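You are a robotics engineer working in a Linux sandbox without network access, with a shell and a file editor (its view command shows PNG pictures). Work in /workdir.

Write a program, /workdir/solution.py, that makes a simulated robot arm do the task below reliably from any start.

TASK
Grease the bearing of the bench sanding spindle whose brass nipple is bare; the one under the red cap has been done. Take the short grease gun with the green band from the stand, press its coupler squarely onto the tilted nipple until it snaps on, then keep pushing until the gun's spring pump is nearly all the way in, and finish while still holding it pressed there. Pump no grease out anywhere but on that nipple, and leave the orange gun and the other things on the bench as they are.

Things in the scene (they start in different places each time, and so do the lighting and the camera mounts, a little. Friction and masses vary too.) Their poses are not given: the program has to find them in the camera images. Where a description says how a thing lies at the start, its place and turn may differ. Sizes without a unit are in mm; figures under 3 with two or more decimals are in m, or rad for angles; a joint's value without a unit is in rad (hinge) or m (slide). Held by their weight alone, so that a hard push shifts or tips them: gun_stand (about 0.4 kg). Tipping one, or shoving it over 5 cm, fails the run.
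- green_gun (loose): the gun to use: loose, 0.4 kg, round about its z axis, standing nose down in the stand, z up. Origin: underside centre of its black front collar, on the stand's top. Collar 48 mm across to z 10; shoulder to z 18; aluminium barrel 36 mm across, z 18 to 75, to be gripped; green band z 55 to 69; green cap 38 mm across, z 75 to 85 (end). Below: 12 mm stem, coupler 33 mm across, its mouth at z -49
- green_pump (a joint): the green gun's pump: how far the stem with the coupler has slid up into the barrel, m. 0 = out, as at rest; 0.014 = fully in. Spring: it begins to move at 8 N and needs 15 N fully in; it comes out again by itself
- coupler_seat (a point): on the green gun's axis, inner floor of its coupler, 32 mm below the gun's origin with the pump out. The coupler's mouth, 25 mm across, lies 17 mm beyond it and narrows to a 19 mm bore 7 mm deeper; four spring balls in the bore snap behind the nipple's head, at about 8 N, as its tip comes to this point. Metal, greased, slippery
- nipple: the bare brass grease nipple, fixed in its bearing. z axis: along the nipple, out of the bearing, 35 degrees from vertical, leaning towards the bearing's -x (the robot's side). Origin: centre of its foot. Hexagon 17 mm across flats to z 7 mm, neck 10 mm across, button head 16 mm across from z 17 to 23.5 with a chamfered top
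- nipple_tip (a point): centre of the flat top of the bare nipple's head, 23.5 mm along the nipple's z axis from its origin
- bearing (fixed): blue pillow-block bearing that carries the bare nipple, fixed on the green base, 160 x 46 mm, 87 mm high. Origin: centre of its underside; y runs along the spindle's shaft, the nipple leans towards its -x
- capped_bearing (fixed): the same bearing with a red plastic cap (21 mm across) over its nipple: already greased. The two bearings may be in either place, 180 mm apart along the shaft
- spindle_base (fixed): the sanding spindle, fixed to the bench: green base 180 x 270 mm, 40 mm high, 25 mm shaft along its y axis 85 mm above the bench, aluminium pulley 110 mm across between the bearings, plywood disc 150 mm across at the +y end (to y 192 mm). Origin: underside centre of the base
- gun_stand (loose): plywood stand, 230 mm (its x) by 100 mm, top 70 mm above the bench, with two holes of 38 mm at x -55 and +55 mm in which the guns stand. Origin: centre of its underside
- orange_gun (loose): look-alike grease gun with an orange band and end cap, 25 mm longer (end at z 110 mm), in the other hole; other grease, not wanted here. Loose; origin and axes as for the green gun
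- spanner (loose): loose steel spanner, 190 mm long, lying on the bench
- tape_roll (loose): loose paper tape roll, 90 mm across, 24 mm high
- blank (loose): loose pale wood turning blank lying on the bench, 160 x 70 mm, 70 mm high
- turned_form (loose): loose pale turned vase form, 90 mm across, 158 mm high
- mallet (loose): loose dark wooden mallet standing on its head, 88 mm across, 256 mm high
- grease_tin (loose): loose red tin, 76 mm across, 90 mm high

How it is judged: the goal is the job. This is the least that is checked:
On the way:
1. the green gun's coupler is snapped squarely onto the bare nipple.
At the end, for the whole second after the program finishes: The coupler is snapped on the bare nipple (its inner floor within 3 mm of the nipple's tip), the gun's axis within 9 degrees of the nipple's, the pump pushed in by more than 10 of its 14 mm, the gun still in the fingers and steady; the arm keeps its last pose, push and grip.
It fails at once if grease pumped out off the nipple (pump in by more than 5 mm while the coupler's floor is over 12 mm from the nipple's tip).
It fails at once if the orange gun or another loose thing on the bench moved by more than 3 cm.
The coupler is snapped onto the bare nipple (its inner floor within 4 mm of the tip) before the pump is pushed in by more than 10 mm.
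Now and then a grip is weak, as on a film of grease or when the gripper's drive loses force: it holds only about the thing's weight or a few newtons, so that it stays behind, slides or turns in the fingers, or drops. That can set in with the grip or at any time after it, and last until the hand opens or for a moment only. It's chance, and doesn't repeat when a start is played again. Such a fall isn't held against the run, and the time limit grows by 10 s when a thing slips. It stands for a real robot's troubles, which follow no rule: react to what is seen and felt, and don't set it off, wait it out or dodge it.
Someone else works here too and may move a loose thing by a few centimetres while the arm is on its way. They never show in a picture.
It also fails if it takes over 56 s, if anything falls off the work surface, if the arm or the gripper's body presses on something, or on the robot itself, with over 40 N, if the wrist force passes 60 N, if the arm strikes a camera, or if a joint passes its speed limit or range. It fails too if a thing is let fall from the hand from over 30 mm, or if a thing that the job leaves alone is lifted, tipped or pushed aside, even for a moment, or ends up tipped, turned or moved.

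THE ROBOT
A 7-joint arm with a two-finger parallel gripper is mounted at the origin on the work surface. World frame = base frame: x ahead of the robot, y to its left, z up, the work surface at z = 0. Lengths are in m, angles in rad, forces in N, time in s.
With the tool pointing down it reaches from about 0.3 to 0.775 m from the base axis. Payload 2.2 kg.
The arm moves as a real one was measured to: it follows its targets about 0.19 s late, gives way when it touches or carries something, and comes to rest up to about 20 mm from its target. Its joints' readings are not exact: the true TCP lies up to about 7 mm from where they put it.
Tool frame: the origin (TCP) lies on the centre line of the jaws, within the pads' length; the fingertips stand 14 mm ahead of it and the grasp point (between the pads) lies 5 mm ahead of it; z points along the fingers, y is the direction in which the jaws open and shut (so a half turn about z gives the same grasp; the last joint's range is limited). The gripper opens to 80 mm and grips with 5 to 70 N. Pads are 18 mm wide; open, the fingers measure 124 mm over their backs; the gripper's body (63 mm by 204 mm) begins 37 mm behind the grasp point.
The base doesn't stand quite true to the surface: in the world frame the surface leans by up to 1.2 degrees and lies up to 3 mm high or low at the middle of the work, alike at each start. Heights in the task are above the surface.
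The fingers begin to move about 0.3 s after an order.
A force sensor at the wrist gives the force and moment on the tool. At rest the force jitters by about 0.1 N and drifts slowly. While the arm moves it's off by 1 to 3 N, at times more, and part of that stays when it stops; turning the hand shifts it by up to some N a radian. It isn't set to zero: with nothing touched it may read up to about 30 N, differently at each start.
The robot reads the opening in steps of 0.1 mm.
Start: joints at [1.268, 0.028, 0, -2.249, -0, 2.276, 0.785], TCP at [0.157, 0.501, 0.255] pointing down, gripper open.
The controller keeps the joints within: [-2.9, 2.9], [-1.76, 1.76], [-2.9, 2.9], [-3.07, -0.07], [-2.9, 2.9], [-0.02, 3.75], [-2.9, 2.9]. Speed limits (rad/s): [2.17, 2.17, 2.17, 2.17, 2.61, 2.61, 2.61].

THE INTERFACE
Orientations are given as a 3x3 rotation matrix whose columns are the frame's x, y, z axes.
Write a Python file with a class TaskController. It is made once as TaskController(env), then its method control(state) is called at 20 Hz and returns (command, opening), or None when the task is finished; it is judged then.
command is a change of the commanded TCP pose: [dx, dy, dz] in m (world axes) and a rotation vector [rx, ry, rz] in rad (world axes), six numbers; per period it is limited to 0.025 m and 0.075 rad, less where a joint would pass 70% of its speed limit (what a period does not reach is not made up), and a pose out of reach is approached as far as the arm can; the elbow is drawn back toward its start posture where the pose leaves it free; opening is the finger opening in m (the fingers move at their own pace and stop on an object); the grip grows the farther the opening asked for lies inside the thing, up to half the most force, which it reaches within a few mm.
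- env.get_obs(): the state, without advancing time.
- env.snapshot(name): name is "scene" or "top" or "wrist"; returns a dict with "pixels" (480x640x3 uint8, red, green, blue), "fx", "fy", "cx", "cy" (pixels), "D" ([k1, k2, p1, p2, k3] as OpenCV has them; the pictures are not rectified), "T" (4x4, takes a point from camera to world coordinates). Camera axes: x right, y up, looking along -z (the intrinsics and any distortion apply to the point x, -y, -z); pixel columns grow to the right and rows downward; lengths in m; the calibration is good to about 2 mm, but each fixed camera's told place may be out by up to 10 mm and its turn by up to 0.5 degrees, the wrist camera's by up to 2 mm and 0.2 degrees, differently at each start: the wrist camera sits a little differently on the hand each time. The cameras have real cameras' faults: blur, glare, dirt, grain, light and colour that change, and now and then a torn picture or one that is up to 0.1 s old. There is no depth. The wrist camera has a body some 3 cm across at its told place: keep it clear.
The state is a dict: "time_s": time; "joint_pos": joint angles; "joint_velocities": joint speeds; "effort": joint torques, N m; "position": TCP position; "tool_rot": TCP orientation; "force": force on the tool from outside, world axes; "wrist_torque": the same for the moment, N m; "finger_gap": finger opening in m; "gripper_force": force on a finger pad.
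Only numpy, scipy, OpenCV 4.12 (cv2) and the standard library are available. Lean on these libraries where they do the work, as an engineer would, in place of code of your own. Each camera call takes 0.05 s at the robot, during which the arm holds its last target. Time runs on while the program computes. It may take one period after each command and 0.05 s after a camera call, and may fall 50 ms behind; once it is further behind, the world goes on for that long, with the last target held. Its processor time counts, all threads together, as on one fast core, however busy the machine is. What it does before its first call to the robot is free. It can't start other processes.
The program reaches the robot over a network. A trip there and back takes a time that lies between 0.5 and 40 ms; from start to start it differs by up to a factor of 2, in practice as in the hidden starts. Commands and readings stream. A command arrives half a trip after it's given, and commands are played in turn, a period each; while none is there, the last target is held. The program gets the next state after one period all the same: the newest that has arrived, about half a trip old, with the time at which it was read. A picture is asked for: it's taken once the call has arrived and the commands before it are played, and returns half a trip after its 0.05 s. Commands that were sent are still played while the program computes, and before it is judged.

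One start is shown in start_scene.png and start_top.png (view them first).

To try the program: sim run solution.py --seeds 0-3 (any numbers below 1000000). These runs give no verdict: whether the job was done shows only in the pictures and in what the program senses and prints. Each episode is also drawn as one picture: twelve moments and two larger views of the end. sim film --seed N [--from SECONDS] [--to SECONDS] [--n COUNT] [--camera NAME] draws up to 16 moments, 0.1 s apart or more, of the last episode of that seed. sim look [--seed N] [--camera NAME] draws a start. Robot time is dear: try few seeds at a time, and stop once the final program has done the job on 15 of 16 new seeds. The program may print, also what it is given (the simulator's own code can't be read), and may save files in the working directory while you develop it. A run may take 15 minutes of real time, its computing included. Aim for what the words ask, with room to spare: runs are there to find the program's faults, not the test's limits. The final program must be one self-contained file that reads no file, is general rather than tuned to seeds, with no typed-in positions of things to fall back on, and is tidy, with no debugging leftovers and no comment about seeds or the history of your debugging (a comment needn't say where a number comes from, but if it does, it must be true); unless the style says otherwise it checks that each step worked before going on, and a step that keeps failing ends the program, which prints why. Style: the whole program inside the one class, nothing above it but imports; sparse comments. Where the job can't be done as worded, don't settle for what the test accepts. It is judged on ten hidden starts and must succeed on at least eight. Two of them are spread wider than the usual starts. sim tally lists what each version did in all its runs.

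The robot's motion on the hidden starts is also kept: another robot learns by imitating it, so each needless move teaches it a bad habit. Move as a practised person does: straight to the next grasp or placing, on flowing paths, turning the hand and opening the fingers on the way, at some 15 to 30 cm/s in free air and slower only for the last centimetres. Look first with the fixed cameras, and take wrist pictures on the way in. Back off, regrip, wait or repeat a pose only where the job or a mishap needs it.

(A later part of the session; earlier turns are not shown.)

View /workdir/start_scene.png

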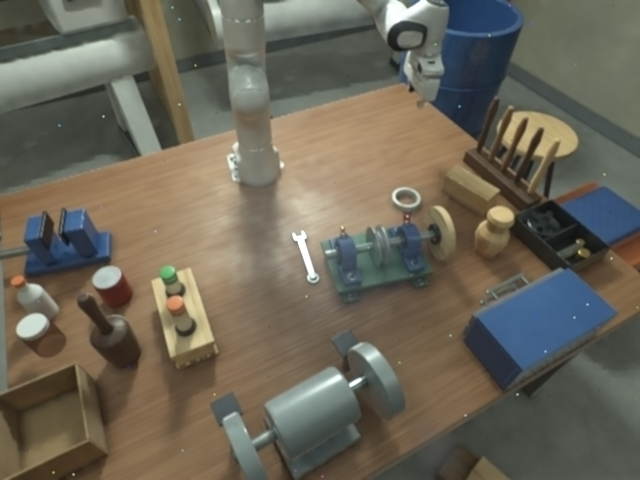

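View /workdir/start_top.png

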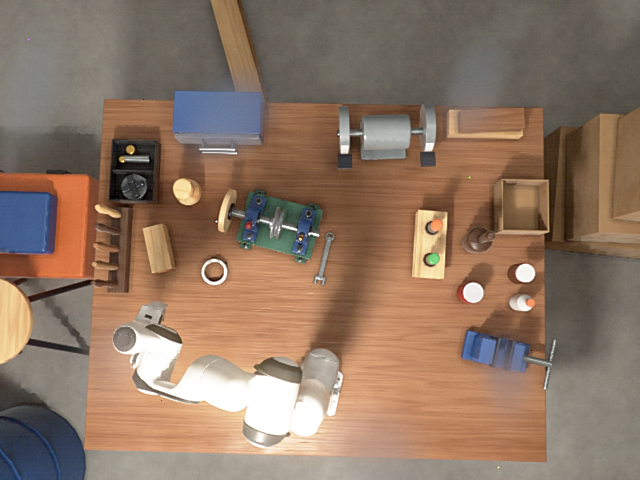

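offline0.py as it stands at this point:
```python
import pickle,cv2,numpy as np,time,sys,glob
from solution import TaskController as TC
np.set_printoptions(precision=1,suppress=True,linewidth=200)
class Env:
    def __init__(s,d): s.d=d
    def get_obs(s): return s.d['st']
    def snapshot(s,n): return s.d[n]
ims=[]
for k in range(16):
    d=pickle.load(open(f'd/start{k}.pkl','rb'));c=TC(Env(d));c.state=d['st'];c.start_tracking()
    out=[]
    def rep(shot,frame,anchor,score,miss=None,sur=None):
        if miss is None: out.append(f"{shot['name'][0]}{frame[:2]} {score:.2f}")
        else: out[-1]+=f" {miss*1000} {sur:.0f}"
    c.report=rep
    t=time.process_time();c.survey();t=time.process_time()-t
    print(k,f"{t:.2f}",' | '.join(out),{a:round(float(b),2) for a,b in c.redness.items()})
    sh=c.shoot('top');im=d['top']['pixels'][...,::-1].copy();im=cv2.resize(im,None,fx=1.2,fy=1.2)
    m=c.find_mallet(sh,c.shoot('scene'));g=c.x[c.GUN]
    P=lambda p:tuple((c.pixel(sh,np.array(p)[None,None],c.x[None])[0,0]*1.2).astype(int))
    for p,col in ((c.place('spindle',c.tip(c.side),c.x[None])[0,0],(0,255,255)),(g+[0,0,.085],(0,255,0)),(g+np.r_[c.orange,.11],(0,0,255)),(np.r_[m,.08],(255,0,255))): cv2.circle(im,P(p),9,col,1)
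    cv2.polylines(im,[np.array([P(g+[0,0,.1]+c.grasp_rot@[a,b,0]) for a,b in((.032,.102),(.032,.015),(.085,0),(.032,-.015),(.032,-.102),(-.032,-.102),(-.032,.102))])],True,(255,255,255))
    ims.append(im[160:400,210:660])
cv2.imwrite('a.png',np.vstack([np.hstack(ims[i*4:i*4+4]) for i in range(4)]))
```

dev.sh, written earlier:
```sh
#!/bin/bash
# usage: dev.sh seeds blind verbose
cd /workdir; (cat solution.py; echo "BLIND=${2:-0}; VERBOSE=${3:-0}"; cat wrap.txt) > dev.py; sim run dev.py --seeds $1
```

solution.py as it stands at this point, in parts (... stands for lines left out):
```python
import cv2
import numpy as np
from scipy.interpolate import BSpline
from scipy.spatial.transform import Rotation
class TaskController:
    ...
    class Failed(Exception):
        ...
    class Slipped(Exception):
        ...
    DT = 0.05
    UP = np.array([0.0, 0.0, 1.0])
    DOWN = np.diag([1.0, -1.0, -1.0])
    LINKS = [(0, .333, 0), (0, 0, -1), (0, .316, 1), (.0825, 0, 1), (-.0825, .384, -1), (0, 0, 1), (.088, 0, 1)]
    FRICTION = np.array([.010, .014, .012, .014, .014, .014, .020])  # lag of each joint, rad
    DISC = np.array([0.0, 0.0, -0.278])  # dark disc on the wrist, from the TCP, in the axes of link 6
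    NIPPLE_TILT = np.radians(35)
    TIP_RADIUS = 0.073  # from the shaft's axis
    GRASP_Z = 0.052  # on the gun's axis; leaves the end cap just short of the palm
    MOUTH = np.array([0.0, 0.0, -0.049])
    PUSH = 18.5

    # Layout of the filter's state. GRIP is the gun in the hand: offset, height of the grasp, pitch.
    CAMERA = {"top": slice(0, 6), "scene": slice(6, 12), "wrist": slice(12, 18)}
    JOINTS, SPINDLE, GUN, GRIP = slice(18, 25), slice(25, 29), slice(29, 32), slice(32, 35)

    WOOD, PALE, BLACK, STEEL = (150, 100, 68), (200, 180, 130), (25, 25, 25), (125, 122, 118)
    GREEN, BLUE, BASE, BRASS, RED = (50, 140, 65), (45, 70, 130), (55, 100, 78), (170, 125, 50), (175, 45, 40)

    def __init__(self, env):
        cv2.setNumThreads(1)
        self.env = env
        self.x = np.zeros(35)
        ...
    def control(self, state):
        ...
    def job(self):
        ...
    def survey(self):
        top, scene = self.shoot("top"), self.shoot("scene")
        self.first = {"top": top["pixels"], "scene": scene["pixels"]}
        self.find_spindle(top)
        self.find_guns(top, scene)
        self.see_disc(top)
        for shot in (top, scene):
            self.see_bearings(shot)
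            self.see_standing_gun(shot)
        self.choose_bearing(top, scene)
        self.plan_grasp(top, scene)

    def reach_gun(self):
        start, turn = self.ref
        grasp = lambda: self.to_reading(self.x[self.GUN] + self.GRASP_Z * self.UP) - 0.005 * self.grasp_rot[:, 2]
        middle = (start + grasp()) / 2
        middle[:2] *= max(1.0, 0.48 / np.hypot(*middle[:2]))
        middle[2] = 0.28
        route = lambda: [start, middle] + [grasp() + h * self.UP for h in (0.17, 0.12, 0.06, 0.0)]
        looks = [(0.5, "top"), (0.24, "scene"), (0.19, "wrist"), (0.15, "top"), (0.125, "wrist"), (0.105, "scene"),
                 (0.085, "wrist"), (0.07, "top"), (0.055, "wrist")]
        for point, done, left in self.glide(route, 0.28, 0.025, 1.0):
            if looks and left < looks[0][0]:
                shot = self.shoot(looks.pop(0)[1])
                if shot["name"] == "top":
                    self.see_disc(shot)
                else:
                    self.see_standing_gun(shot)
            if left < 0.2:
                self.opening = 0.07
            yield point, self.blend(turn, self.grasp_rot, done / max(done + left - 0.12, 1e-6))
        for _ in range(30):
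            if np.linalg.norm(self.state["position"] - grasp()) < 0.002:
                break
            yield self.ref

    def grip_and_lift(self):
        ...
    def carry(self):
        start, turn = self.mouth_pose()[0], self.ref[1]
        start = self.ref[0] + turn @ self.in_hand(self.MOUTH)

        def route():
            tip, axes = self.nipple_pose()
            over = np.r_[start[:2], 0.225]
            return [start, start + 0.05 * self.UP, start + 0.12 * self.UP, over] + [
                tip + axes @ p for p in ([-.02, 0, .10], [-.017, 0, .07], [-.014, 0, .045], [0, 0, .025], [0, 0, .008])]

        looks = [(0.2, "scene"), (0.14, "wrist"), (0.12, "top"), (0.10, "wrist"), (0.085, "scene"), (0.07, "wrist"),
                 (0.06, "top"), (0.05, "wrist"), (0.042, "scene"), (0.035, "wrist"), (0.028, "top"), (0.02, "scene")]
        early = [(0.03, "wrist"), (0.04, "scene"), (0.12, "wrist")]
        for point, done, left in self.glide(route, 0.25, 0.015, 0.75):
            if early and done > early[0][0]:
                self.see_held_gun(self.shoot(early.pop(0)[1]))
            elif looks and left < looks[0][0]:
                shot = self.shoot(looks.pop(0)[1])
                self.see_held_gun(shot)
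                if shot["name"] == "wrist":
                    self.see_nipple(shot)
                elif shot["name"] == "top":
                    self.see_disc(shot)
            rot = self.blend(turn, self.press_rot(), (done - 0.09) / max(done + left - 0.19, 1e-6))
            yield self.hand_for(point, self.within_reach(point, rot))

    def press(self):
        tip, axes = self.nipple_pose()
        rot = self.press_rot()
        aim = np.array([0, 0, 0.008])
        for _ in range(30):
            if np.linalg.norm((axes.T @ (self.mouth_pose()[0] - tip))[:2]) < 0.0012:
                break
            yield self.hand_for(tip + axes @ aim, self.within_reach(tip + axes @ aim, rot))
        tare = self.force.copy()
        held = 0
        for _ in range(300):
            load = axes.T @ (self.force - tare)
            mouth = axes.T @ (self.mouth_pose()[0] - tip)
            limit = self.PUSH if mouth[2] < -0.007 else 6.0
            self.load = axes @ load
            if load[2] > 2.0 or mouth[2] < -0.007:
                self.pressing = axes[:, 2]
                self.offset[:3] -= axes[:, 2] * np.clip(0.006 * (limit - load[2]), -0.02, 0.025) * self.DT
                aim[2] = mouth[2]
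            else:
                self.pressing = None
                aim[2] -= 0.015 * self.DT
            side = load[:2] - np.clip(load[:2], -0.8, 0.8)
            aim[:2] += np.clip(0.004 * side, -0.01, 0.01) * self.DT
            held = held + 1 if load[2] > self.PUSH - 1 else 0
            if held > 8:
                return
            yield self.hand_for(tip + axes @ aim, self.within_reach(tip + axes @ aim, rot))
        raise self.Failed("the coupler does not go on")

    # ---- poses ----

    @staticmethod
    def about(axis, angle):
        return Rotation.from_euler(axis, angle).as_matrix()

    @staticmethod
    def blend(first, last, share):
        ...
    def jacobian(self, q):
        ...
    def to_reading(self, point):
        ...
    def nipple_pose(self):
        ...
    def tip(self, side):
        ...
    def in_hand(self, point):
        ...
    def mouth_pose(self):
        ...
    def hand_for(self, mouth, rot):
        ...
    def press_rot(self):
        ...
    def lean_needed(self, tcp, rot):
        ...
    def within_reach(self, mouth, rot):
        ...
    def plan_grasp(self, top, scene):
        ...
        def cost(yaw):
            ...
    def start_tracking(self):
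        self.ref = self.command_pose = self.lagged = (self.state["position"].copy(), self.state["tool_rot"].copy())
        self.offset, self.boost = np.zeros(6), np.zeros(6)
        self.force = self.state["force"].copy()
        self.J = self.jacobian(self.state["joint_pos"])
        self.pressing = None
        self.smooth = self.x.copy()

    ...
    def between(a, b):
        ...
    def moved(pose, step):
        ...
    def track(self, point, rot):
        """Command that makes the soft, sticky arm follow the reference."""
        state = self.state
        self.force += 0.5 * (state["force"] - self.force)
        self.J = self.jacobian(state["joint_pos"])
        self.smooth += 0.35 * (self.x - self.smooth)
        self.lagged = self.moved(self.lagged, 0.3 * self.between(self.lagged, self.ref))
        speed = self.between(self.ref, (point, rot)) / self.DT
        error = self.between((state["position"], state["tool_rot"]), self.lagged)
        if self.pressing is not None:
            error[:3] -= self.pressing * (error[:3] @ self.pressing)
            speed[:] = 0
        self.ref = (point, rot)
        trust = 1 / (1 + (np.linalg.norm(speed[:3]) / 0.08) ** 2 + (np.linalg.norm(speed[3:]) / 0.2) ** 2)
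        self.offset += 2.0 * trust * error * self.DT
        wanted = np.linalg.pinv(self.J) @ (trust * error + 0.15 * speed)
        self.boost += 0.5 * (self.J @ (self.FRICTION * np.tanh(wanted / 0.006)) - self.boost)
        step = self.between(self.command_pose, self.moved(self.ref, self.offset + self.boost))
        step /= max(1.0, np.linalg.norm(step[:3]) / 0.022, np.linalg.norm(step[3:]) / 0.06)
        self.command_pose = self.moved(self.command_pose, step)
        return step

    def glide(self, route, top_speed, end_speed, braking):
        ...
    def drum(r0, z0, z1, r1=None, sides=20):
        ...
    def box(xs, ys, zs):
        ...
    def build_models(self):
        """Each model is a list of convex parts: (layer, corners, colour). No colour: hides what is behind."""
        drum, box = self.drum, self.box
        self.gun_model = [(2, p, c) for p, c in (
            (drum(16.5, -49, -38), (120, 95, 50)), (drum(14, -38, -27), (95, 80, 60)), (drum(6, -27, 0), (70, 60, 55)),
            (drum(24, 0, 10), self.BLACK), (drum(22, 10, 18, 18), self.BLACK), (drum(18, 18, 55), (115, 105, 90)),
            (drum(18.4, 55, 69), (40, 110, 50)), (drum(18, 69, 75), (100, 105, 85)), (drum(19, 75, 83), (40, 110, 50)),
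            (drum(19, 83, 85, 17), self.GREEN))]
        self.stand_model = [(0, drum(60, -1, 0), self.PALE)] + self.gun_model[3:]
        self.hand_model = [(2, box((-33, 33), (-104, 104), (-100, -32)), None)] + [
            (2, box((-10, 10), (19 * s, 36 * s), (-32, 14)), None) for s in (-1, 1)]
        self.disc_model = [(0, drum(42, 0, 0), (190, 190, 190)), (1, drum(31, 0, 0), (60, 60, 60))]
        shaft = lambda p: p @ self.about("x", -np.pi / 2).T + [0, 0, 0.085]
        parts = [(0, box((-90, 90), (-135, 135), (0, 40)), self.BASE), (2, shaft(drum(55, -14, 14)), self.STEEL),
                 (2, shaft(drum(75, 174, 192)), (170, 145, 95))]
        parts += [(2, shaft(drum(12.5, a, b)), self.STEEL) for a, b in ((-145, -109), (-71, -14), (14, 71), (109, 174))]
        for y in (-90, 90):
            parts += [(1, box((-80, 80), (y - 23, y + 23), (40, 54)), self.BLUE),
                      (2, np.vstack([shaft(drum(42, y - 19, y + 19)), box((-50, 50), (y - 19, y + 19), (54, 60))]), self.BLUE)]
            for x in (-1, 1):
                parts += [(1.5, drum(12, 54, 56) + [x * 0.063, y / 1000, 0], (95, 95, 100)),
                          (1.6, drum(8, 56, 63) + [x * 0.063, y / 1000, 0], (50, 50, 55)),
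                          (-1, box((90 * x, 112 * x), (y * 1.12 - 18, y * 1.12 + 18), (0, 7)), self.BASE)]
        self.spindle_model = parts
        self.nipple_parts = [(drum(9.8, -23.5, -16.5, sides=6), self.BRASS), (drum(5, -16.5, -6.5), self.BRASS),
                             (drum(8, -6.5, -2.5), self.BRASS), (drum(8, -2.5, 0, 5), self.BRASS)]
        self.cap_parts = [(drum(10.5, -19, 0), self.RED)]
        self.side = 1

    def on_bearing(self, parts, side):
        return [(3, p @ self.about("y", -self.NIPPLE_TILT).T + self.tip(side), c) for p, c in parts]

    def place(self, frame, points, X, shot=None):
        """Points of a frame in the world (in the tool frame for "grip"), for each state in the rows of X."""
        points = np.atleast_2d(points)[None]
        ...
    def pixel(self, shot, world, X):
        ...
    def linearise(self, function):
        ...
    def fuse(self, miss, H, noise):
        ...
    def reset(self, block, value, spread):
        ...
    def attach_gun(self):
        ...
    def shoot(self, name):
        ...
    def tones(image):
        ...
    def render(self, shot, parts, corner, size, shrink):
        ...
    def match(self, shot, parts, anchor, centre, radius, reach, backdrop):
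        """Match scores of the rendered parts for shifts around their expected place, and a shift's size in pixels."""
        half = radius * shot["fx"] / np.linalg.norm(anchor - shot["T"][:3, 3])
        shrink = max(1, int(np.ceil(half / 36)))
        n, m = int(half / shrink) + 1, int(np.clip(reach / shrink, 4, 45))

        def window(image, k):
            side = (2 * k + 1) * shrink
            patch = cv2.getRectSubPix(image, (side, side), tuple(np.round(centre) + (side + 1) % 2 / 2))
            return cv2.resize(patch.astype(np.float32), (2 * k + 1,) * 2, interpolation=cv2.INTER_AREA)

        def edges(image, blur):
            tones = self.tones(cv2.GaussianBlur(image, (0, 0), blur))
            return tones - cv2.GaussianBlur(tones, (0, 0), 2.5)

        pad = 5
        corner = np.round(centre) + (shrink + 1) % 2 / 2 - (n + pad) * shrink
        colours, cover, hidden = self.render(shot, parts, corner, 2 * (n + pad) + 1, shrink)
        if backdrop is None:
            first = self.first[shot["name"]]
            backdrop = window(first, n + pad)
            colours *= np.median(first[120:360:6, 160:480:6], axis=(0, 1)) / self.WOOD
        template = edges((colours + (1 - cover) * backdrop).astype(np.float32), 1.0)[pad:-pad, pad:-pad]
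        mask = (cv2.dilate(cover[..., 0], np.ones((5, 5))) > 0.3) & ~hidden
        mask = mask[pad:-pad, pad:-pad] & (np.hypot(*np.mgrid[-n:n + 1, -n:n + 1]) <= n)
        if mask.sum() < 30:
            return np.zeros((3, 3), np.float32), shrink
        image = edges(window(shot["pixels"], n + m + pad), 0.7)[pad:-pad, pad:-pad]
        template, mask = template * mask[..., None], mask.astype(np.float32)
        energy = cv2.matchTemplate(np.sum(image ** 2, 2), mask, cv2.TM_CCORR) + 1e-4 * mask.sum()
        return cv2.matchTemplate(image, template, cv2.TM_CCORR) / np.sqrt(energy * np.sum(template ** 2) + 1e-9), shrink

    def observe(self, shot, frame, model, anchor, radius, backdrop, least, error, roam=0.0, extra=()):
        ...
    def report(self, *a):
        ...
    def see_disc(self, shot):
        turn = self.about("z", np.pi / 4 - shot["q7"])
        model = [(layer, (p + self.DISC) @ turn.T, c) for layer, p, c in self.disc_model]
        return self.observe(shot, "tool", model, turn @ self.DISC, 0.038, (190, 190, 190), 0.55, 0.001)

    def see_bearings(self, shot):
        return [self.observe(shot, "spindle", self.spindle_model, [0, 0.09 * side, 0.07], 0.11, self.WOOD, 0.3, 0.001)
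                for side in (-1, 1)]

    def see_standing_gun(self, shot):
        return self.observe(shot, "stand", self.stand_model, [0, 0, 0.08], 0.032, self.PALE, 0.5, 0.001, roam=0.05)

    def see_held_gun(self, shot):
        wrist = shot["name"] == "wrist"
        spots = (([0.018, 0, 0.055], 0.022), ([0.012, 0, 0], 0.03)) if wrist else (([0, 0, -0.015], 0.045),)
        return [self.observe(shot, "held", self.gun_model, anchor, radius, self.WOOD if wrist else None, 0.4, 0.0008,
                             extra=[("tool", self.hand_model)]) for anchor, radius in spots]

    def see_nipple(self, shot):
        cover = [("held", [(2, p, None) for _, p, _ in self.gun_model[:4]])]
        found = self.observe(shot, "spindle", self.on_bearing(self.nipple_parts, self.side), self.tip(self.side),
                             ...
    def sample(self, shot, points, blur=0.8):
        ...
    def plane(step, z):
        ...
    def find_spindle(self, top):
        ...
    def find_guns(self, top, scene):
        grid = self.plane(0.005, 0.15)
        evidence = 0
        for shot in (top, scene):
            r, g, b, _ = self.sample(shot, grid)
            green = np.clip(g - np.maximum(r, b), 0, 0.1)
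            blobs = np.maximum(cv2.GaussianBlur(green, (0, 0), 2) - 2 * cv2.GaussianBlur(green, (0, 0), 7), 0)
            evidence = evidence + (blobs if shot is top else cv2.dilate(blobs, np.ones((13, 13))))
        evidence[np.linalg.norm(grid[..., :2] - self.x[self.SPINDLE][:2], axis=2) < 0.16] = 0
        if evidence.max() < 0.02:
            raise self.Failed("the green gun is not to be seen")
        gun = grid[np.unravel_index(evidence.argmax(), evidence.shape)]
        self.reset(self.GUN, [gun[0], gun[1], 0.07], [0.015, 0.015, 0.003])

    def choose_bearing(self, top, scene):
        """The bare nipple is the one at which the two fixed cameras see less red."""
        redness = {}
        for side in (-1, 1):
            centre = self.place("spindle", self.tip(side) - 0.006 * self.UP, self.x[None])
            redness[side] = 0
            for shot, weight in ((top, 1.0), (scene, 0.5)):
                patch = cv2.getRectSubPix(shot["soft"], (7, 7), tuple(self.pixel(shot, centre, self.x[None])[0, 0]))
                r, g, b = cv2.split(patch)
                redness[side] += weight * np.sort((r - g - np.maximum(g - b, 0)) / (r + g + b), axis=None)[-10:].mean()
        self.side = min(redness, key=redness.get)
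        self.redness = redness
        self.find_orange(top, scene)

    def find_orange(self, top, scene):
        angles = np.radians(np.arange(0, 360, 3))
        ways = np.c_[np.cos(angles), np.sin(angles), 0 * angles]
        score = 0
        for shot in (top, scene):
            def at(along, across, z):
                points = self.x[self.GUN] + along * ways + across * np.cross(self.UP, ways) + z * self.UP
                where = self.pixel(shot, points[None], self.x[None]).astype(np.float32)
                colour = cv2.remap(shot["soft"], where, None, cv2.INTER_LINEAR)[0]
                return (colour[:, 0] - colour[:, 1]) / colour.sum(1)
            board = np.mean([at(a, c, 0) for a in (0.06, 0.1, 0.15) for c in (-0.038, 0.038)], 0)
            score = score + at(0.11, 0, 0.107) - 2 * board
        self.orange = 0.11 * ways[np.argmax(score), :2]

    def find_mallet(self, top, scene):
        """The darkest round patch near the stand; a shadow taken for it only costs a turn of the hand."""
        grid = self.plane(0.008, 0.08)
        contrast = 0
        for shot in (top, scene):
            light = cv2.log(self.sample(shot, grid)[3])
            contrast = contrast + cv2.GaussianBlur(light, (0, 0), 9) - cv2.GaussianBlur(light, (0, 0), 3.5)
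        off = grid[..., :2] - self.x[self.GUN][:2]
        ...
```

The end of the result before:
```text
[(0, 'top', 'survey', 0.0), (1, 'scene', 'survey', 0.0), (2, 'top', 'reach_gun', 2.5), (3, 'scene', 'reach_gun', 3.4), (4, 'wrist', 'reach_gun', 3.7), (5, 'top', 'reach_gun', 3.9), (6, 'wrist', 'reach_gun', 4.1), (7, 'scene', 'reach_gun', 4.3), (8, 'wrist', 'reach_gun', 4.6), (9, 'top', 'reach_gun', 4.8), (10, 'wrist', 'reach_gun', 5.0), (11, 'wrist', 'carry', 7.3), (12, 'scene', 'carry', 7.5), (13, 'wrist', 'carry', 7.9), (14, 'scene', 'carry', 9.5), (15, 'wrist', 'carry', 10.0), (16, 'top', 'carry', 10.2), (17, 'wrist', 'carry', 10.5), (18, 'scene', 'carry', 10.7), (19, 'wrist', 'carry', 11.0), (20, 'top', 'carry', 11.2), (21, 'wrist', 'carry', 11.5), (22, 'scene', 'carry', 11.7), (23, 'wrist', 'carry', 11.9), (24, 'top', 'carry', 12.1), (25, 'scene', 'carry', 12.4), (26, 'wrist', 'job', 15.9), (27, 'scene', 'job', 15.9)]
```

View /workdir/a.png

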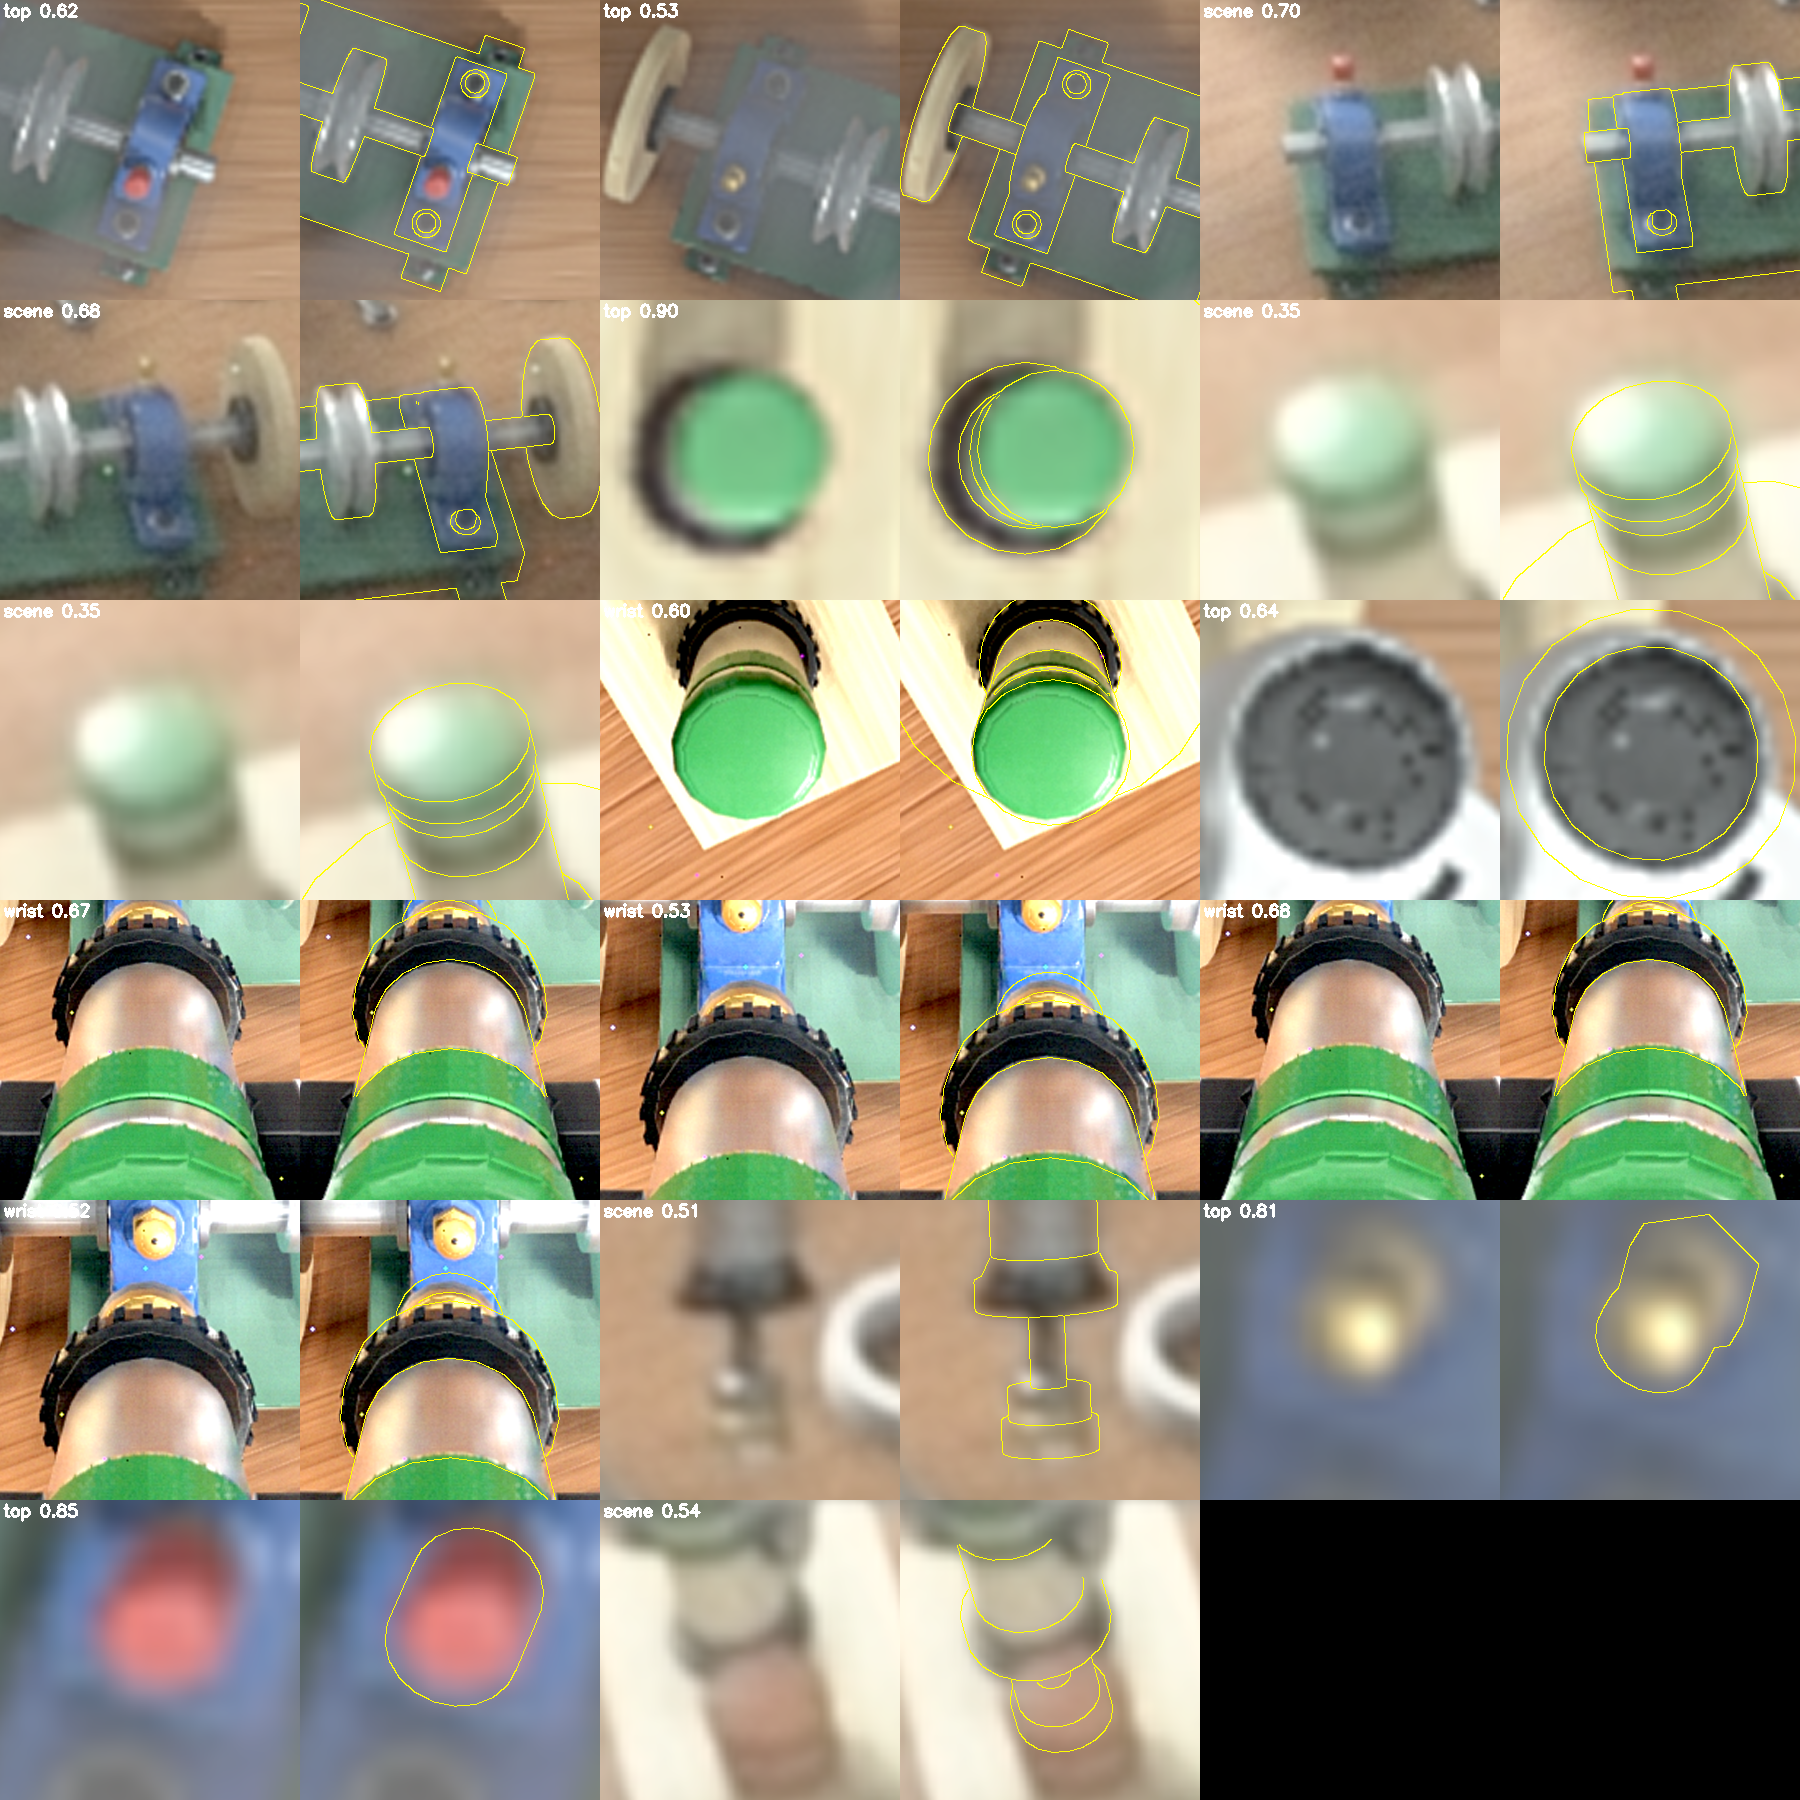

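```bash
cd /workdir; python3 - <<'E'
s=open('solution.py').read()
def rep(a,b):
    global s
    assert s.count(a)==1,(s.count(a),a); s=s.replace(a,b)
def between(a,b,new):
    global s
    i=s.index(a);j=s.index(b,i); s=s[:i]+new+s[j:]
between("    def press(self):","    # ---- poses",'''    def press(self):
        tip, axes = self.nipple_pose()
        rot = self.press_rot()
        aim = np.array([0, 0, 0.008])
        tare = np.mean(self.forces[-6:], 0)
        held, inside, centre = 0, False, np.zeros(2)
        for _ in range(200):
            load = axes.T @ (self.force - tare)
            mouth = axes.T @ (self.mouth_pose()[0] - tip)
            if not inside and mouth[2] < -0.009:
                inside = True
            limit = self.PUSH if inside else 6.5
            if load[2] > 2.0 or inside:
                self.pressing = axes[:, 2]
            aim[2] -= np.clip(0.004 * (limit - load[2]), -0.02, 0.025 if inside else 0.018) * self.DT
            side = load[:2] - np.clip(load[:2], -0.8, 0.8)
            aim[:2] += np.clip(0.003 * side, -0.008, 0.008) * self.DT
            aim[:2] = np.clip(aim[:2], centre - 0.003, centre + 0.003)
            if mouth[2] > -0.015:
                centre = aim[:2].copy()
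            held = held + 1 if load[2] > self.PUSH - 1.5 else 0
            if held > 8:
                return
            yield self.hand_for(tip + axes @ aim, self.within_reach(tip + axes[:, 2] * mouth[2], rot))
        raise self.Failed("the coupler does not go on")

''')
rep("self.force = self.state[\"force\"].copy()\n","self.force, self.forces, self.clock = self.state[\"force\"].copy(), [], self.state[\"time_s\"]\n")
between("        self.lagged = self.moved(self.lagged, 0.3","        step = self.between(self.command_pose",'''        self.forces = self.forces[-20:] + [state["force"]]
        elapsed, self.clock = state["time_s"] - self.clock, state["time_s"]
        self.lagged = self.moved(self.lagged, (1 - np.exp(-elapsed / 0.175)) * self.between(self.lagged, self.ref))
        speed = self.between(self.ref, (point, rot)) / self.DT
        error = self.between((state["position"], state["tool_rot"]), self.lagged)
        self.ref = (point, rot)
        # Along a fast motion the error is mostly lag, and along a push it is the spring of the arm.
        for part, fast in ((slice(0, 3), 0.06), (slice(3, 6), 0.15)):
            error[part] -= speed[part] * (error[part] @ speed[part]) / (speed[part] @ speed[part] + fast ** 2)
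        if self.pressing is not None:
            error[:3] -= self.pressing * (error[:3] @ self.pressing)
        self.offset += 1.6 * np.clip(error, -self.WINDUP, self.WINDUP) * self.DT
        wanted = np.linalg.pinv(self.J) @ (error + 0.15 * speed)
        self.boost += 0.5 * (self.J @ (self.FRICTION * np.tanh(wanted / 0.009)) - self.boost)
''')
rep("    DISC = ","    WINDUP = np.array([.008, .008, .008, .02, .02, .02])\n    DISC = ")
rep("drum(31, 0, 0)","drum(33, 0, 0)")
rep("0.038, (190","0.04, (190")
rep("template = edges((colours + (1 - cover) * backdrop).astype(np.float32), 1.0)","template = edges((colours + (1 - cover) * backdrop).astype(np.float32), 0.7 + self.BLUR[shot[\"name\"]] / shrink)")
rep("    WOOD, PALE","    BLUR = {\"top\": 0.3, \"scene\": 0.8, \"wrist\": 0.4}\n    WOOD, PALE")
between("    def see_standing_gun","    def see_held_gun",'''    def see_standing_gun(self, shot):
        hand = [("tool", self.hand_model(self.state["finger_gap"]))]
        if shot["name"] == "scene":
            return self.observe(shot, "stand", self.stand_model, [0, 0, 0.045], 0.065, self.WOOD, 0.35, 0.001, 0.05, hand)
        return self.observe(shot, "stand", self.stand_model, [0, 0, 0.08], 0.034, self.WOOD, 0.4, 0.001, 0.05)

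''')
rep("extra=[(\"tool\", self.hand_model)]","extra=[(\"tool\", self.hand_model(0.038))]")
between("        self.hand_model = [","        self.disc_model","")
rep("    def on_bearing(",'''    def hand_model(self, gap):
        return [(2, self.box((-33, 33), (-104, 104), (-100, -32)), None)] + [
            (2, self.box((-10, 10), (500 * gap * s, (500 * gap + 17) * s), (-32, 14)), None) for s in (-1, 1)]

    def on_bearing(''')
rep("        self.stand_model = [(0, drum(60, -1, 0), self.PALE)] + self.gun_model[3:]\n","        self.stand_model = [(0, drum(50, -1, 0), self.PALE)] + self.gun_model[3:]\n")
rep("        self.orange = 0.11 * ways[np.argmax(score), :2]\n",'''        self.orange = 0.11 * ways[np.argmax(score), :2]
        self.model_stand()

    def model_stand(self):
        turn = self.about("z", np.arctan2(self.orange[1], self.orange[0]))
        other = [(self.drum(24, 0, 10), self.BLACK), (self.drum(22, 10, 18, 18), self.BLACK),
                 (self.drum(18, 18, 80), (150, 135, 105)), (self.drum(19, 80, 110), (205, 110, 60))]
        self.stand_model = [(0, self.box((-60, 170), (-50, 50), (-12, 0)) @ turn.T, self.PALE)] + self.gun_model[3:] + [
            (2, p + np.r_[self.orange, 0], c) for p, c in other]
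''')
rep('''        for shot in (top, scene):
            self.see_bearings(shot)
            self.see_standing_gun(shot)
        self.choose_bearing(top, scene)
''','''        self.see_bearings(top)
        self.see_standing_gun(top)
        self.see_bearings(scene)
        self.find_orange(top, scene)
        self.see_standing_gun(scene)
        self.choose_bearing(top, scene)
''')
rep("        self.find_orange(top, scene)\n\n    def find_orange","\n    def find_orange")
rep("self.glide(route, 0.25, 0.015, 0.75)","self.glide(route, 0.25, 0.018, 1.0)")
rep("self.glide(route, 0.28, 0.025, 1.0)","self.glide(route, 0.28, 0.025, 1.2)")
open('solution.py','w').write(s)
w=open('wrap.txt').read().replace("side=s.side,","side=s.side,orange=s.orange,");open('wrap.txt','w').write(w)
E
python3 offline0.py | cut -c1-200; ./dev.sh 1-4 0 1
```

```text
0 0.49 tto 0.59 [-17.7   7.9] 4 | tsp 0.57 [ 18.7 -11.8] 3 | tsp 0.58 [2.2 3.8] 0 | tst 0.85 [18.9 -8.1] 2 | ssp 0.29 | ssp 0.39 [-0.1 10.4] 2 | sst 0.67 [-0.9  8.3] 3 {-1: 0.44, 1: 0.01}
1 0.47 tto 0.79 [ -3.6 -11.3] 2 | tsp 0.60 [ 5.6 11.6] 1 | tsp 0.52 [-0.2  2.5] 0 | tst 0.90 [6.5 6.2] 0 | ssp 0.68 [ 2.4 -8.3] 1 | ssp 0.67 [ 0.3 -2.4] 0 | sst 0.42 [-3.2  1.1] 1 {-1: 0.3, 1: -0.0}
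2 0.46 tto 0.74 [ -3.3 -14. ] 3 | tsp 0.60 [3.8 8. ] 0 | tsp 0.57 [-0.5  5.4] 1 | tst 0.81 [5.9 8.7] 0 | ssp 0.55 [ 7.9 -6.5] 2 | ssp 0.56 [-4.6 -1. ] 1 | sst 0.54 [6.  3.6] 3 {-1: 0.02, 1: 0.28}
3 0.47 tto 0.76 [10.5 -2.1] 1 | tsp 0.65 [-11.2  -1.8] 1 | tsp 0.63 [-0.9 -2.6] 0 | tst 0.86 [-6.4 -0.5] 0 | ssp 0.50 [4.6 2. ] 0 | ssp 0.52 [-3.7  0.4] 1 | sst 0.49 [0.9 4.6] 1 {-1: 0.27, 1: -0.01}
4 0.46 tto 0.60 [ 0.3 -4.7] 0 | tsp 0.61 [0.5 4.4] 0 | tsp 0.50 [ 1.7 -1.9] 0 | tst 0.87 [-0.2  1.1] 0 | ssp 0.39 [-0.8 -0.8] 0 | ssp 0.47 [0.1 0.3] 0 | sst 0.62 [-0.3 13. ] 6 {-1: 0.01, 1: 0.26}
5 0.46 tto 0.77 [-0.1  1. ] 0 | tsp 0.65 [ 1.1 -2.4] 0 | tsp 0.64 [ 2.3 -3.7] 1 | tst 0.87 [ 1. -4.] 0 | ssp 0.63 [ 2.2 -2.9] 0 | ssp 0.64 [-1.7 -1.3] 0 | sst 0.63 [-2.6 11.1] 6 {-1: 0.36, 1: -0.0}
6 0.45 tto 0.63 [9.9 3.1] 1 | tsp 0.68 [-6.9  0.6] 0 | tsp 0.57 [-0.  -2.2] 0 | tst 0.86 [-6.1 -5.7] 0 | ssp 0.62 [ 3.1 -2.3] 0 | ssp 0.52 [-2.9 -0.6] 0 | sst 0.59 [-0.7  5.2] 2 {-1: 0.04, 1: 0.48}
7 0.45 tto 0.80 [ 4.9 -4.9] 1 | tsp 0.65 [-4.3  1.8] 0 | tsp 0.62 [-0.7 -1.8] 0 | tst 0.86 [-4.2  5.9] 0 | ssp 0.52 [ 7. 11.] 3 | ssp 0.53 [-2.2  5.7] 2 | sst 0.37 [0.4 8.1] 3 {-1: 0.01, 1: 0.33}
8 0.45 tto 0.76 [ 6.1 -1.5] 0 | tsp 0.64 [-3.  -1.7] 0 | tsp 0.68 [-0.2  3.1] 0 | tst 0.85 [-5.1  1.3] 0 | ssp 0.56 [-0.1 -8.1] 1 | ssp 0.59 [-5.3 -0.3] 2 | sst 0.42 [ 0.9 -1.1] 0 {-1: 0.43, 1: 0.02}
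9 0.45 tto 0.58 [ -3.7 -16.8] 4 | tsp 0.61 [ 7.3 15.6] 2 | tsp 0.53 [-0.2 -0.1] 0 | tst 0.82 [ 5.6 14.1] 1 | ssp 0.33 [ 6.5 -7.4] 2 | ssp 0.43 [-1.8 -0. ] 0 | sst 0.60 [0.1 3.8] 1 {-1: 0.02, 1: 0.34}
10 0.45 tto 0.77 [-4.4 -3.4] 0 | tsp 0.66 [ 6.  -2.9] 0 | tsp 0.67 [-0.4  3.7] 0 | tst 0.87 [4.9 0. ] 0 | ssp 0.60 [11.8  3.4] 3 | ssp 0.66 [-0.1  0.1] 0 | sst 0.57 [-0.5  6.2] 2 {-1: 0.31, 1: 0.05}
11 0.45 tto 0.68 [ 1.9 13.3] 2 | tsp 0.65 [ -0.8 -15.7] 1 | tsp 0.61 [-0.4 -2.9] 0 | tst 0.83 [ -2.8 -10.6] 0 | ssp 0.45 [-6.1 -0.1] 1 | ssp 0.51 [-3.7  1.1] 1 | sst 0.60 [-2.7  4.7] 1 {-1: 0.0, 1: 0.
12 0.46 tto 0.57 [-8.  -7.3] 2 | tsp 0.64 [8.5 1.8] 0 | tsp 0.62 [0.7 2.6] 0 | tst 0.88 [7.8 3.9] 0 | ssp 0.50 [ 3.7 10.3] 2 | ssp 0.30 [-5.5  2.1] 1 | sst 0.68 [-0.9  7.1] 2 {-1: 0.44, 1: 0.08}
13 0.48 tto 0.68 [ -6.9 -14. ] 3 | tsp 0.57 [ 7.4 15.1] 2 | tsp 0.53 [ 0.7 -2.4] 0 | tst 0.84 [8.4 9.2] 1 | ssp 0.43 [-2.2 -4.3] 0 | ssp 0.53 [-2.8 -0.1] 0 | sst 0.65 [2.1 2.6] 1 {-1: 0.36, 1: 0.01}
14 0.45 tto 0.67 [-6.3  4.2] 1 | tsp 0.67 [ 3.2 -0.8] 0 | tsp 0.60 [-1.  -3.7] 0 | tst 0.89 [ 7.7 -5.9] 0 | ssp 0.30 [ 3.8 -5.9] 1 | ssp 0.30 [-1.  -0.2] 0 | sst 0.61 [0.  2.2] 0 {-1: 0.01, 1: 0.38}
15 0.47 tto 0.71 [-6.6  2.4] 1 | tsp 0.63 [ 9.2 -8.9] 1 | tsp 0.59 [-0.2  3.2] 0 | tst 0.90 [ 4.2 -0.1] 0 | ssp 0.26 | ssp 0.30 [1.3 1.8] 0 | sst 0.58 [1.6 4.8] 1 {-1: -0.0, 1: 0.35}
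seed 1: ran (20.01 s, 0.49 s of it while the program computed)
  peaks (forces smoothed over 0.04 s; joint_speed as a share of its limit): {'wrist_N': 17.52, 'joint_speed': 0.5}
  printed:
    f81f7 wrist mean 0 mouth [ -0.7   1.5 -37. ] grip [-1.7 44.3 -0.3] q4min -2.734 cpu max 0.08
    0.0 tto 0.59 (-17.7,7.9) 4 | 0.0 tsp 0.57 (18.7,-11.9) 3 | 0.0 tsp 0.58 (2.2,3.9) 0 | 0.0 tst 0.89 (14.0,-7.8) 1 | 0.0 ssp 0.29 | 0.0 ssp 0.39 (-0.0,10.3) 2 | 0.0 sst 0.68 (-0.5,8.3) 3 | 2.7 tto 0.83 (-2.6,3.3) 0 | 3.7 sst 0.68 (-0.1,1.0) 0 | 4.0 wst 0.02 | 4.2 tto 0.79 (-4.5,2.3) 1 | 4.4 wst 0.08 | 4.6 sst 0.68 (-0.1,0.7) 0 | 4.8 wst 0.14 | 4.9 tto 0.79 (-3.9,2.8) 3 | 5.1 wst 0.12 | 8.0 whe 0.01 | 8.0 whe 0.00 | 8.1 she 0.69 (4.0,-3.4) 3 | 8.5 whe 0.02 | 8.5 whe 0.04 | 9.9 she 0.59 (-1.5,0.1) 0 | 10.3 whe 0.12 | 10.3 whe 0.01 | 10.3 wsp 0.17 | 10.3 wsp 0.24 | 10.5 the 0.46 (0.1,7.7) 7 | 10.5 tto 0.60 (0.8,-1.0) 0 | 10.7 whe 0.11 | 10.7 whe 0.01 | 10.7 wsp 0.18 | 10.7 wsp 0.22 | 10.9 she 0.49 (-8.3,2.4) 4 | 11.2 whe 0.10 | 11.2 whe 0.01 | 11.2 wsp 0.16 | 11.2 wsp 0.23 | 11.3 the 0.59 (0.1,2.3) 1 | 11.3 tto 0.55 | 11.5 whe 0.09 | 11.5 whe 0.01 | 11.5 wsp 0.19 | 11.5 wsp 0.21 | 11.7 she 0.45 (-8.2,1.4) 8 | 12.0 whe 0.06 | 12.0 whe 0.01 | 12.0 wsp 0.17 | 12.0 wsp 0.18 | 12.2 the 0.61 (0.6,3.9) 3 | 12.2 tto 0.57 (0.9,-2.6) 1 | 12.4 she 0.50 (-3.5,-0.1) 2
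seed 2: ran (17.47 s, 0.34 s of it while the program computed)
  peaks (forces smoothed over 0.04 s; joint_speed as a share of its limit): {'wrist_N': 22.52, 'joint_speed': 0.54}
  printed:
    f378f wrist mean 93 mouth [  2.    1.3 -34.9] grip [-2.4 50.4 -0.4] q4min -2.948 cpu max 0.08
    0.0 tto 0.74 (-3.3,-14.1) 3 | 0.0 tsp 0.59 (4.0,7.9) 0 | 0.0 tsp 0.57 (-0.8,5.3) 1 | 0.0 tst 0.82 (5.5,9.1) 0 | 0.0 ssp 0.55 (7.9,-6.5) 2 | 0.0 ssp 0.55 (-4.6,-1.2) 1 | 0.0 sst 0.56 (5.7,4.1) 3 | 3.0 tto 0.73 (-2.8,0.1) 0 | 4.0 sst 0.56 (1.0,0.9) 0 | 4.2 wst 0.66 (10.4,1.0) 3 | 4.5 tto 0.73 (-13.6,2.6) 4 | 4.6 wst 0.60 (5.7,-1.5) 3 | 4.8 sst 0.56 (1.0,0.4) 0 | 5.1 wst 0.63 (1.7,-0.4) 1 | 5.2 tto 0.70 (2.5,0.6) 1 | 5.4 wst 0.59 (-0.2,-0.3) 0 | 7.7 whe 0.62 (-0.6,0.7) 0 | 7.7 whe 0.67 (-0.0,0.1) 0 | 7.9 she 0.69 (-1.4,-0.6) 0 | 8.3 whe 0.66 (-0.4,0.1) 0 | 8.3 whe 0.69 (-0.1,0.2) 0 | 9.6 she 0.62 (-10.4,3.8) 2 | 9.9 whe 0.64 (-0.1,-0.0) 0 | 9.9 whe 0.60 (0.1,0.2) 0 | 9.9 wsp 0.65 (2.0,-3.8) 1 | 10.1 the 0.42 (1.2,1.8) 1 | 10.1 tto 0.49 | 10.4 whe 0.68 (-0.1,-0.1) 0 | 10.4 whe 0.57 (0.0,0.3) 0 | 10.4 wsp 0.64 (0.4,-1.1) 1 | 10.5 she 0.51 (-4.8,0.4) 1 | 10.7 whe 0.65 (-0.2,-0.1) 0 | 10.7 whe 0.53 (0.0,0.3) 0 | 10.7 wsp 0.65 (-1.4,-0.5) 0 | 10.7 wsp 0.52 (4.9,-0.1) 2 | 10.9 the 0.62 (0.9,1.1) 1 | 10.9 tto 0.43 | 11.2 whe 0.64 (-0.2,-0.1) 0 | 11.2 whe 0.56 (0.2,0.2) 0 | 11.2 wsp 0.47 | 11.2 wsp 0.45 | 11.3 she 0.56 (-3.8,0.8) 3 | 11.5 whe 0.64 (-0.1,-0.1) 0 | 11.5 whe 0.49 (0.2,0.2) 0 | 11.5 wsp 0.61 (-2.0,-0.8) 2 | 11.5 wsp 0.53 (3.4,0.3) 2 | 11.7 the 0.77 (1.0,0.8) 0 | 11.7 tto 0.44 | 11.9 she 0.56 (-2.9,0.1) 2
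seed 3: ran (17.1 s, 0.58 s of it while the program computed)
  peaks (forces smoothed over 0.04 s; joint_speed as a share of its limit): {'wrist_N': 34.49, 'joint_speed': 0.36}
  printed:
    0b98b wrist mean 27 mouth [  1.9   1.  -35.6] grip [-0.6 50.1 -0.8] q4min -3.012 cpu max 0.10
    0.0 tto 0.76 (10.5,-2.0) 1 | 0.0 tsp 0.65 (-11.1,-1.9) 1 | 0.0 tsp 0.63 (-1.0,-2.4) 0 | 0.0 tst 0.85 (-6.4,-0.5) 0 | 0.0 ssp 0.50 (4.7,1.9) 0 | 0.0 ssp 0.52 (-3.9,0.7) 1 | 0.0 sst 0.49 (0.8,4.6) 1 | 2.3 tto 0.81 (0.8,-0.1) 0 | 3.3 sst 0.51 (0.5,0.8) 0 | 3.5 wst 0.59 (4.6,0.5) 0 | 3.8 tto 0.80 (1.3,-0.3) 0 | 4.0 wst 0.46 (8.1,0.9) 2 | 4.2 sst 0.52 (0.2,0.4) 0 | 4.4 wst 0.46 (-0.3,1.0) 0 | 4.5 tto 0.80 (2.6,0.4) 1 | 4.8 wst 0.35 | 7.1 whe 0.36 | 7.1 whe 0.27 | 7.2 she 0.65 (0.1,-0.5) 0 | 7.6 whe 0.46 (-0.6,-0.2) 0 | 7.6 whe 0.40 (-0.5,-0.1) 0 | 9.2 she 0.56 (-2.8,0.9) 0 | 9.6 whe 0.68 (0.2,-0.3) 0 | 9.6 whe 0.43 (0.1,-0.1) 0 | 9.6 wsp 0.52 (1.1,-6.3) 5 | 9.6 wsp 0.46 | 9.9 the 0.65 (0.6,2.6) 2 | 9.9 tto 0.50 | 10.1 whe 0.60 (0.9,-0.2) 1 | 10.1 whe 0.37 | 10.1 wsp 0.52 (-0.3,0.4) 0 | 10.1 wsp 0.37 | 10.3 she 0.48 (-2.6,1.5) 0 | 10.5 whe 0.63 (-0.0,-0.2) 0 | 10.5 whe 0.41 (0.0,0.2) 0 | 10.5 wsp 0.51 (-0.8,0.5) 0 | 10.5 wsp 0.44 | 10.7 the 0.81 (-0.0,0.6) 0 | 10.7 tto 0.47 | 10.9 whe 0.63 (-0.1,0.3) 0 | 10.9 whe 0.41 (-0.2,0.9) 1 | 10.9 wsp 0.52 (-0.2,0.2) 0 | 10.9 wsp 0.46 | 11.1 she 0.51 (-1.4,-1.8) 1 | 11.3 whe 0.65 (-0.1,-0.1) 0 | 11.3 whe 0.44 (-0.3,0.2) 0 | 11.3 wsp 0.49 | 11.3 wsp 0.45 | 11.5 the 0.78 (0.6,0.8) 0 | 11.5 tto 0.52 | 11.7 she 0.55 (-1.2,0.0) 0
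seed 4: ran (18.24 s, 0.43 s of it while the program computed)
  peaks (forces smoothed over 0.04 s; joint_speed as a share of its limit): {'wrist_N': 24.02, 'joint_speed': 0.44}
  printed:
    e3101 wrist mean 105 mouth [  0.3   0.5 -37.1] grip [ 0.4 48.  -0.7] q4min -2.773 cpu max 0.09
    0.0 tto 0.77 (-0.1,1.0) 0 | 0.0 tsp 0.65 (1.1,-2.3) 0 | 0.0 tsp 0.64 (2.3,-3.7) 1 | 0.0 tst 0.87 (1.0,-3.9) 0 | 0.0 ssp 0.62 (2.3,-2.9) 0 | 0.0 ssp 0.64 (-1.7,-1.3) 0 | 0.0 sst 0.63 (-2.7,11.0) 6 | 3.0 tto 0.83 (0.6,6.5) 4 | 4.0 sst 0.63 (-0.3,1.0) 0 | 4.3 wst 0.62 (10.6,-3.7) 1 | 4.5 tto 0.81 (-5.0,3.1) 1 | 4.7 wst 0.60 (7.7,-1.9) 6 | 4.9 sst 0.63 (0.3,0.4) 0 | 5.1 wst 0.60 (1.9,-1.0) 1 | 5.3 tto 0.79 (0.5,1.6) 0 | 5.5 wst 0.55 (0.2,-0.6) 0 | 7.8 whe 0.61 (-1.0,-1.1) 1 | 7.8 whe 0.68 (-0.7,-0.5) 1 | 7.9 she 0.69 (-0.1,0.8) 0 | 8.3 whe 0.55 (-0.2,-0.1) 0 | 8.3 whe 0.58 (-0.5,0.4) 0 | 10.4 she 0.55 (-2.9,-4.8) 4 | 10.8 whe 0.63 (1.0,-0.8) 2 | 10.8 whe 0.54 (1.2,-0.4) 1 | 10.8 wsp 0.54 (0.8,-4.1) 2 | 10.8 wsp 0.39 | 11.1 the 0.79 (-0.1,2.2) 1 | 11.1 tto 0.60 (1.2,-3.2) 2 | 11.3 whe 0.66 (-0.3,0.1) 0 | 11.3 whe 0.55 (-0.3,0.4) 0 | 11.3 wsp 0.64 (0.9,-0.9) 1 | 11.3 wsp 0.42 | 11.5 she 0.46 (-1.2,-1.3) 0 | 11.7 whe 0.71 (0.1,0.2) 0 | 11.7 whe 0.56 (0.3,0.7) 1 | 11.7 wsp 0.71 (-0.3,-0.5) 0 | 11.7 wsp 0.32 | 11.8 the 0.80 (0.0,1.5) 0 | 11.8 tto 0.50 | 12.1 whe 0.69 (-0.3,0.0) 0 | 12.1 whe 0.54 (-0.1,0.4) 0 | 12.1 wsp 0.62 (-0.3,-0.6) 0 | 12.1 wsp 0.26 | 12.2 she 0.60 (-0.4,-0.6) 0 | 12.4 whe 0.70 (-0.2,0.0) 0 | 12.4 whe 0.54 (-0.1,0.4) 0 | 12.4 wsp 0.53 (-0.2,-0.6) 0 | 12.4 wsp 0.25 | 12.6 the 0.86 (0.1,1.2) 0 | 12.6 tto 0.59 (0.1,-1.4) 0 | 12.9 she 0.55 (-0.7,-2.2) 1
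seed 1 drawn, picture: /workdir/pics/film_25_1.png
seed 2 drawn, picture: /workdir/pics/film_25_2.png
seed 3 drawn, picture: /workdir/pics/film_25_3.png
seed 4 drawn, picture: /workdir/pics/film_25_4.png
4 run
```

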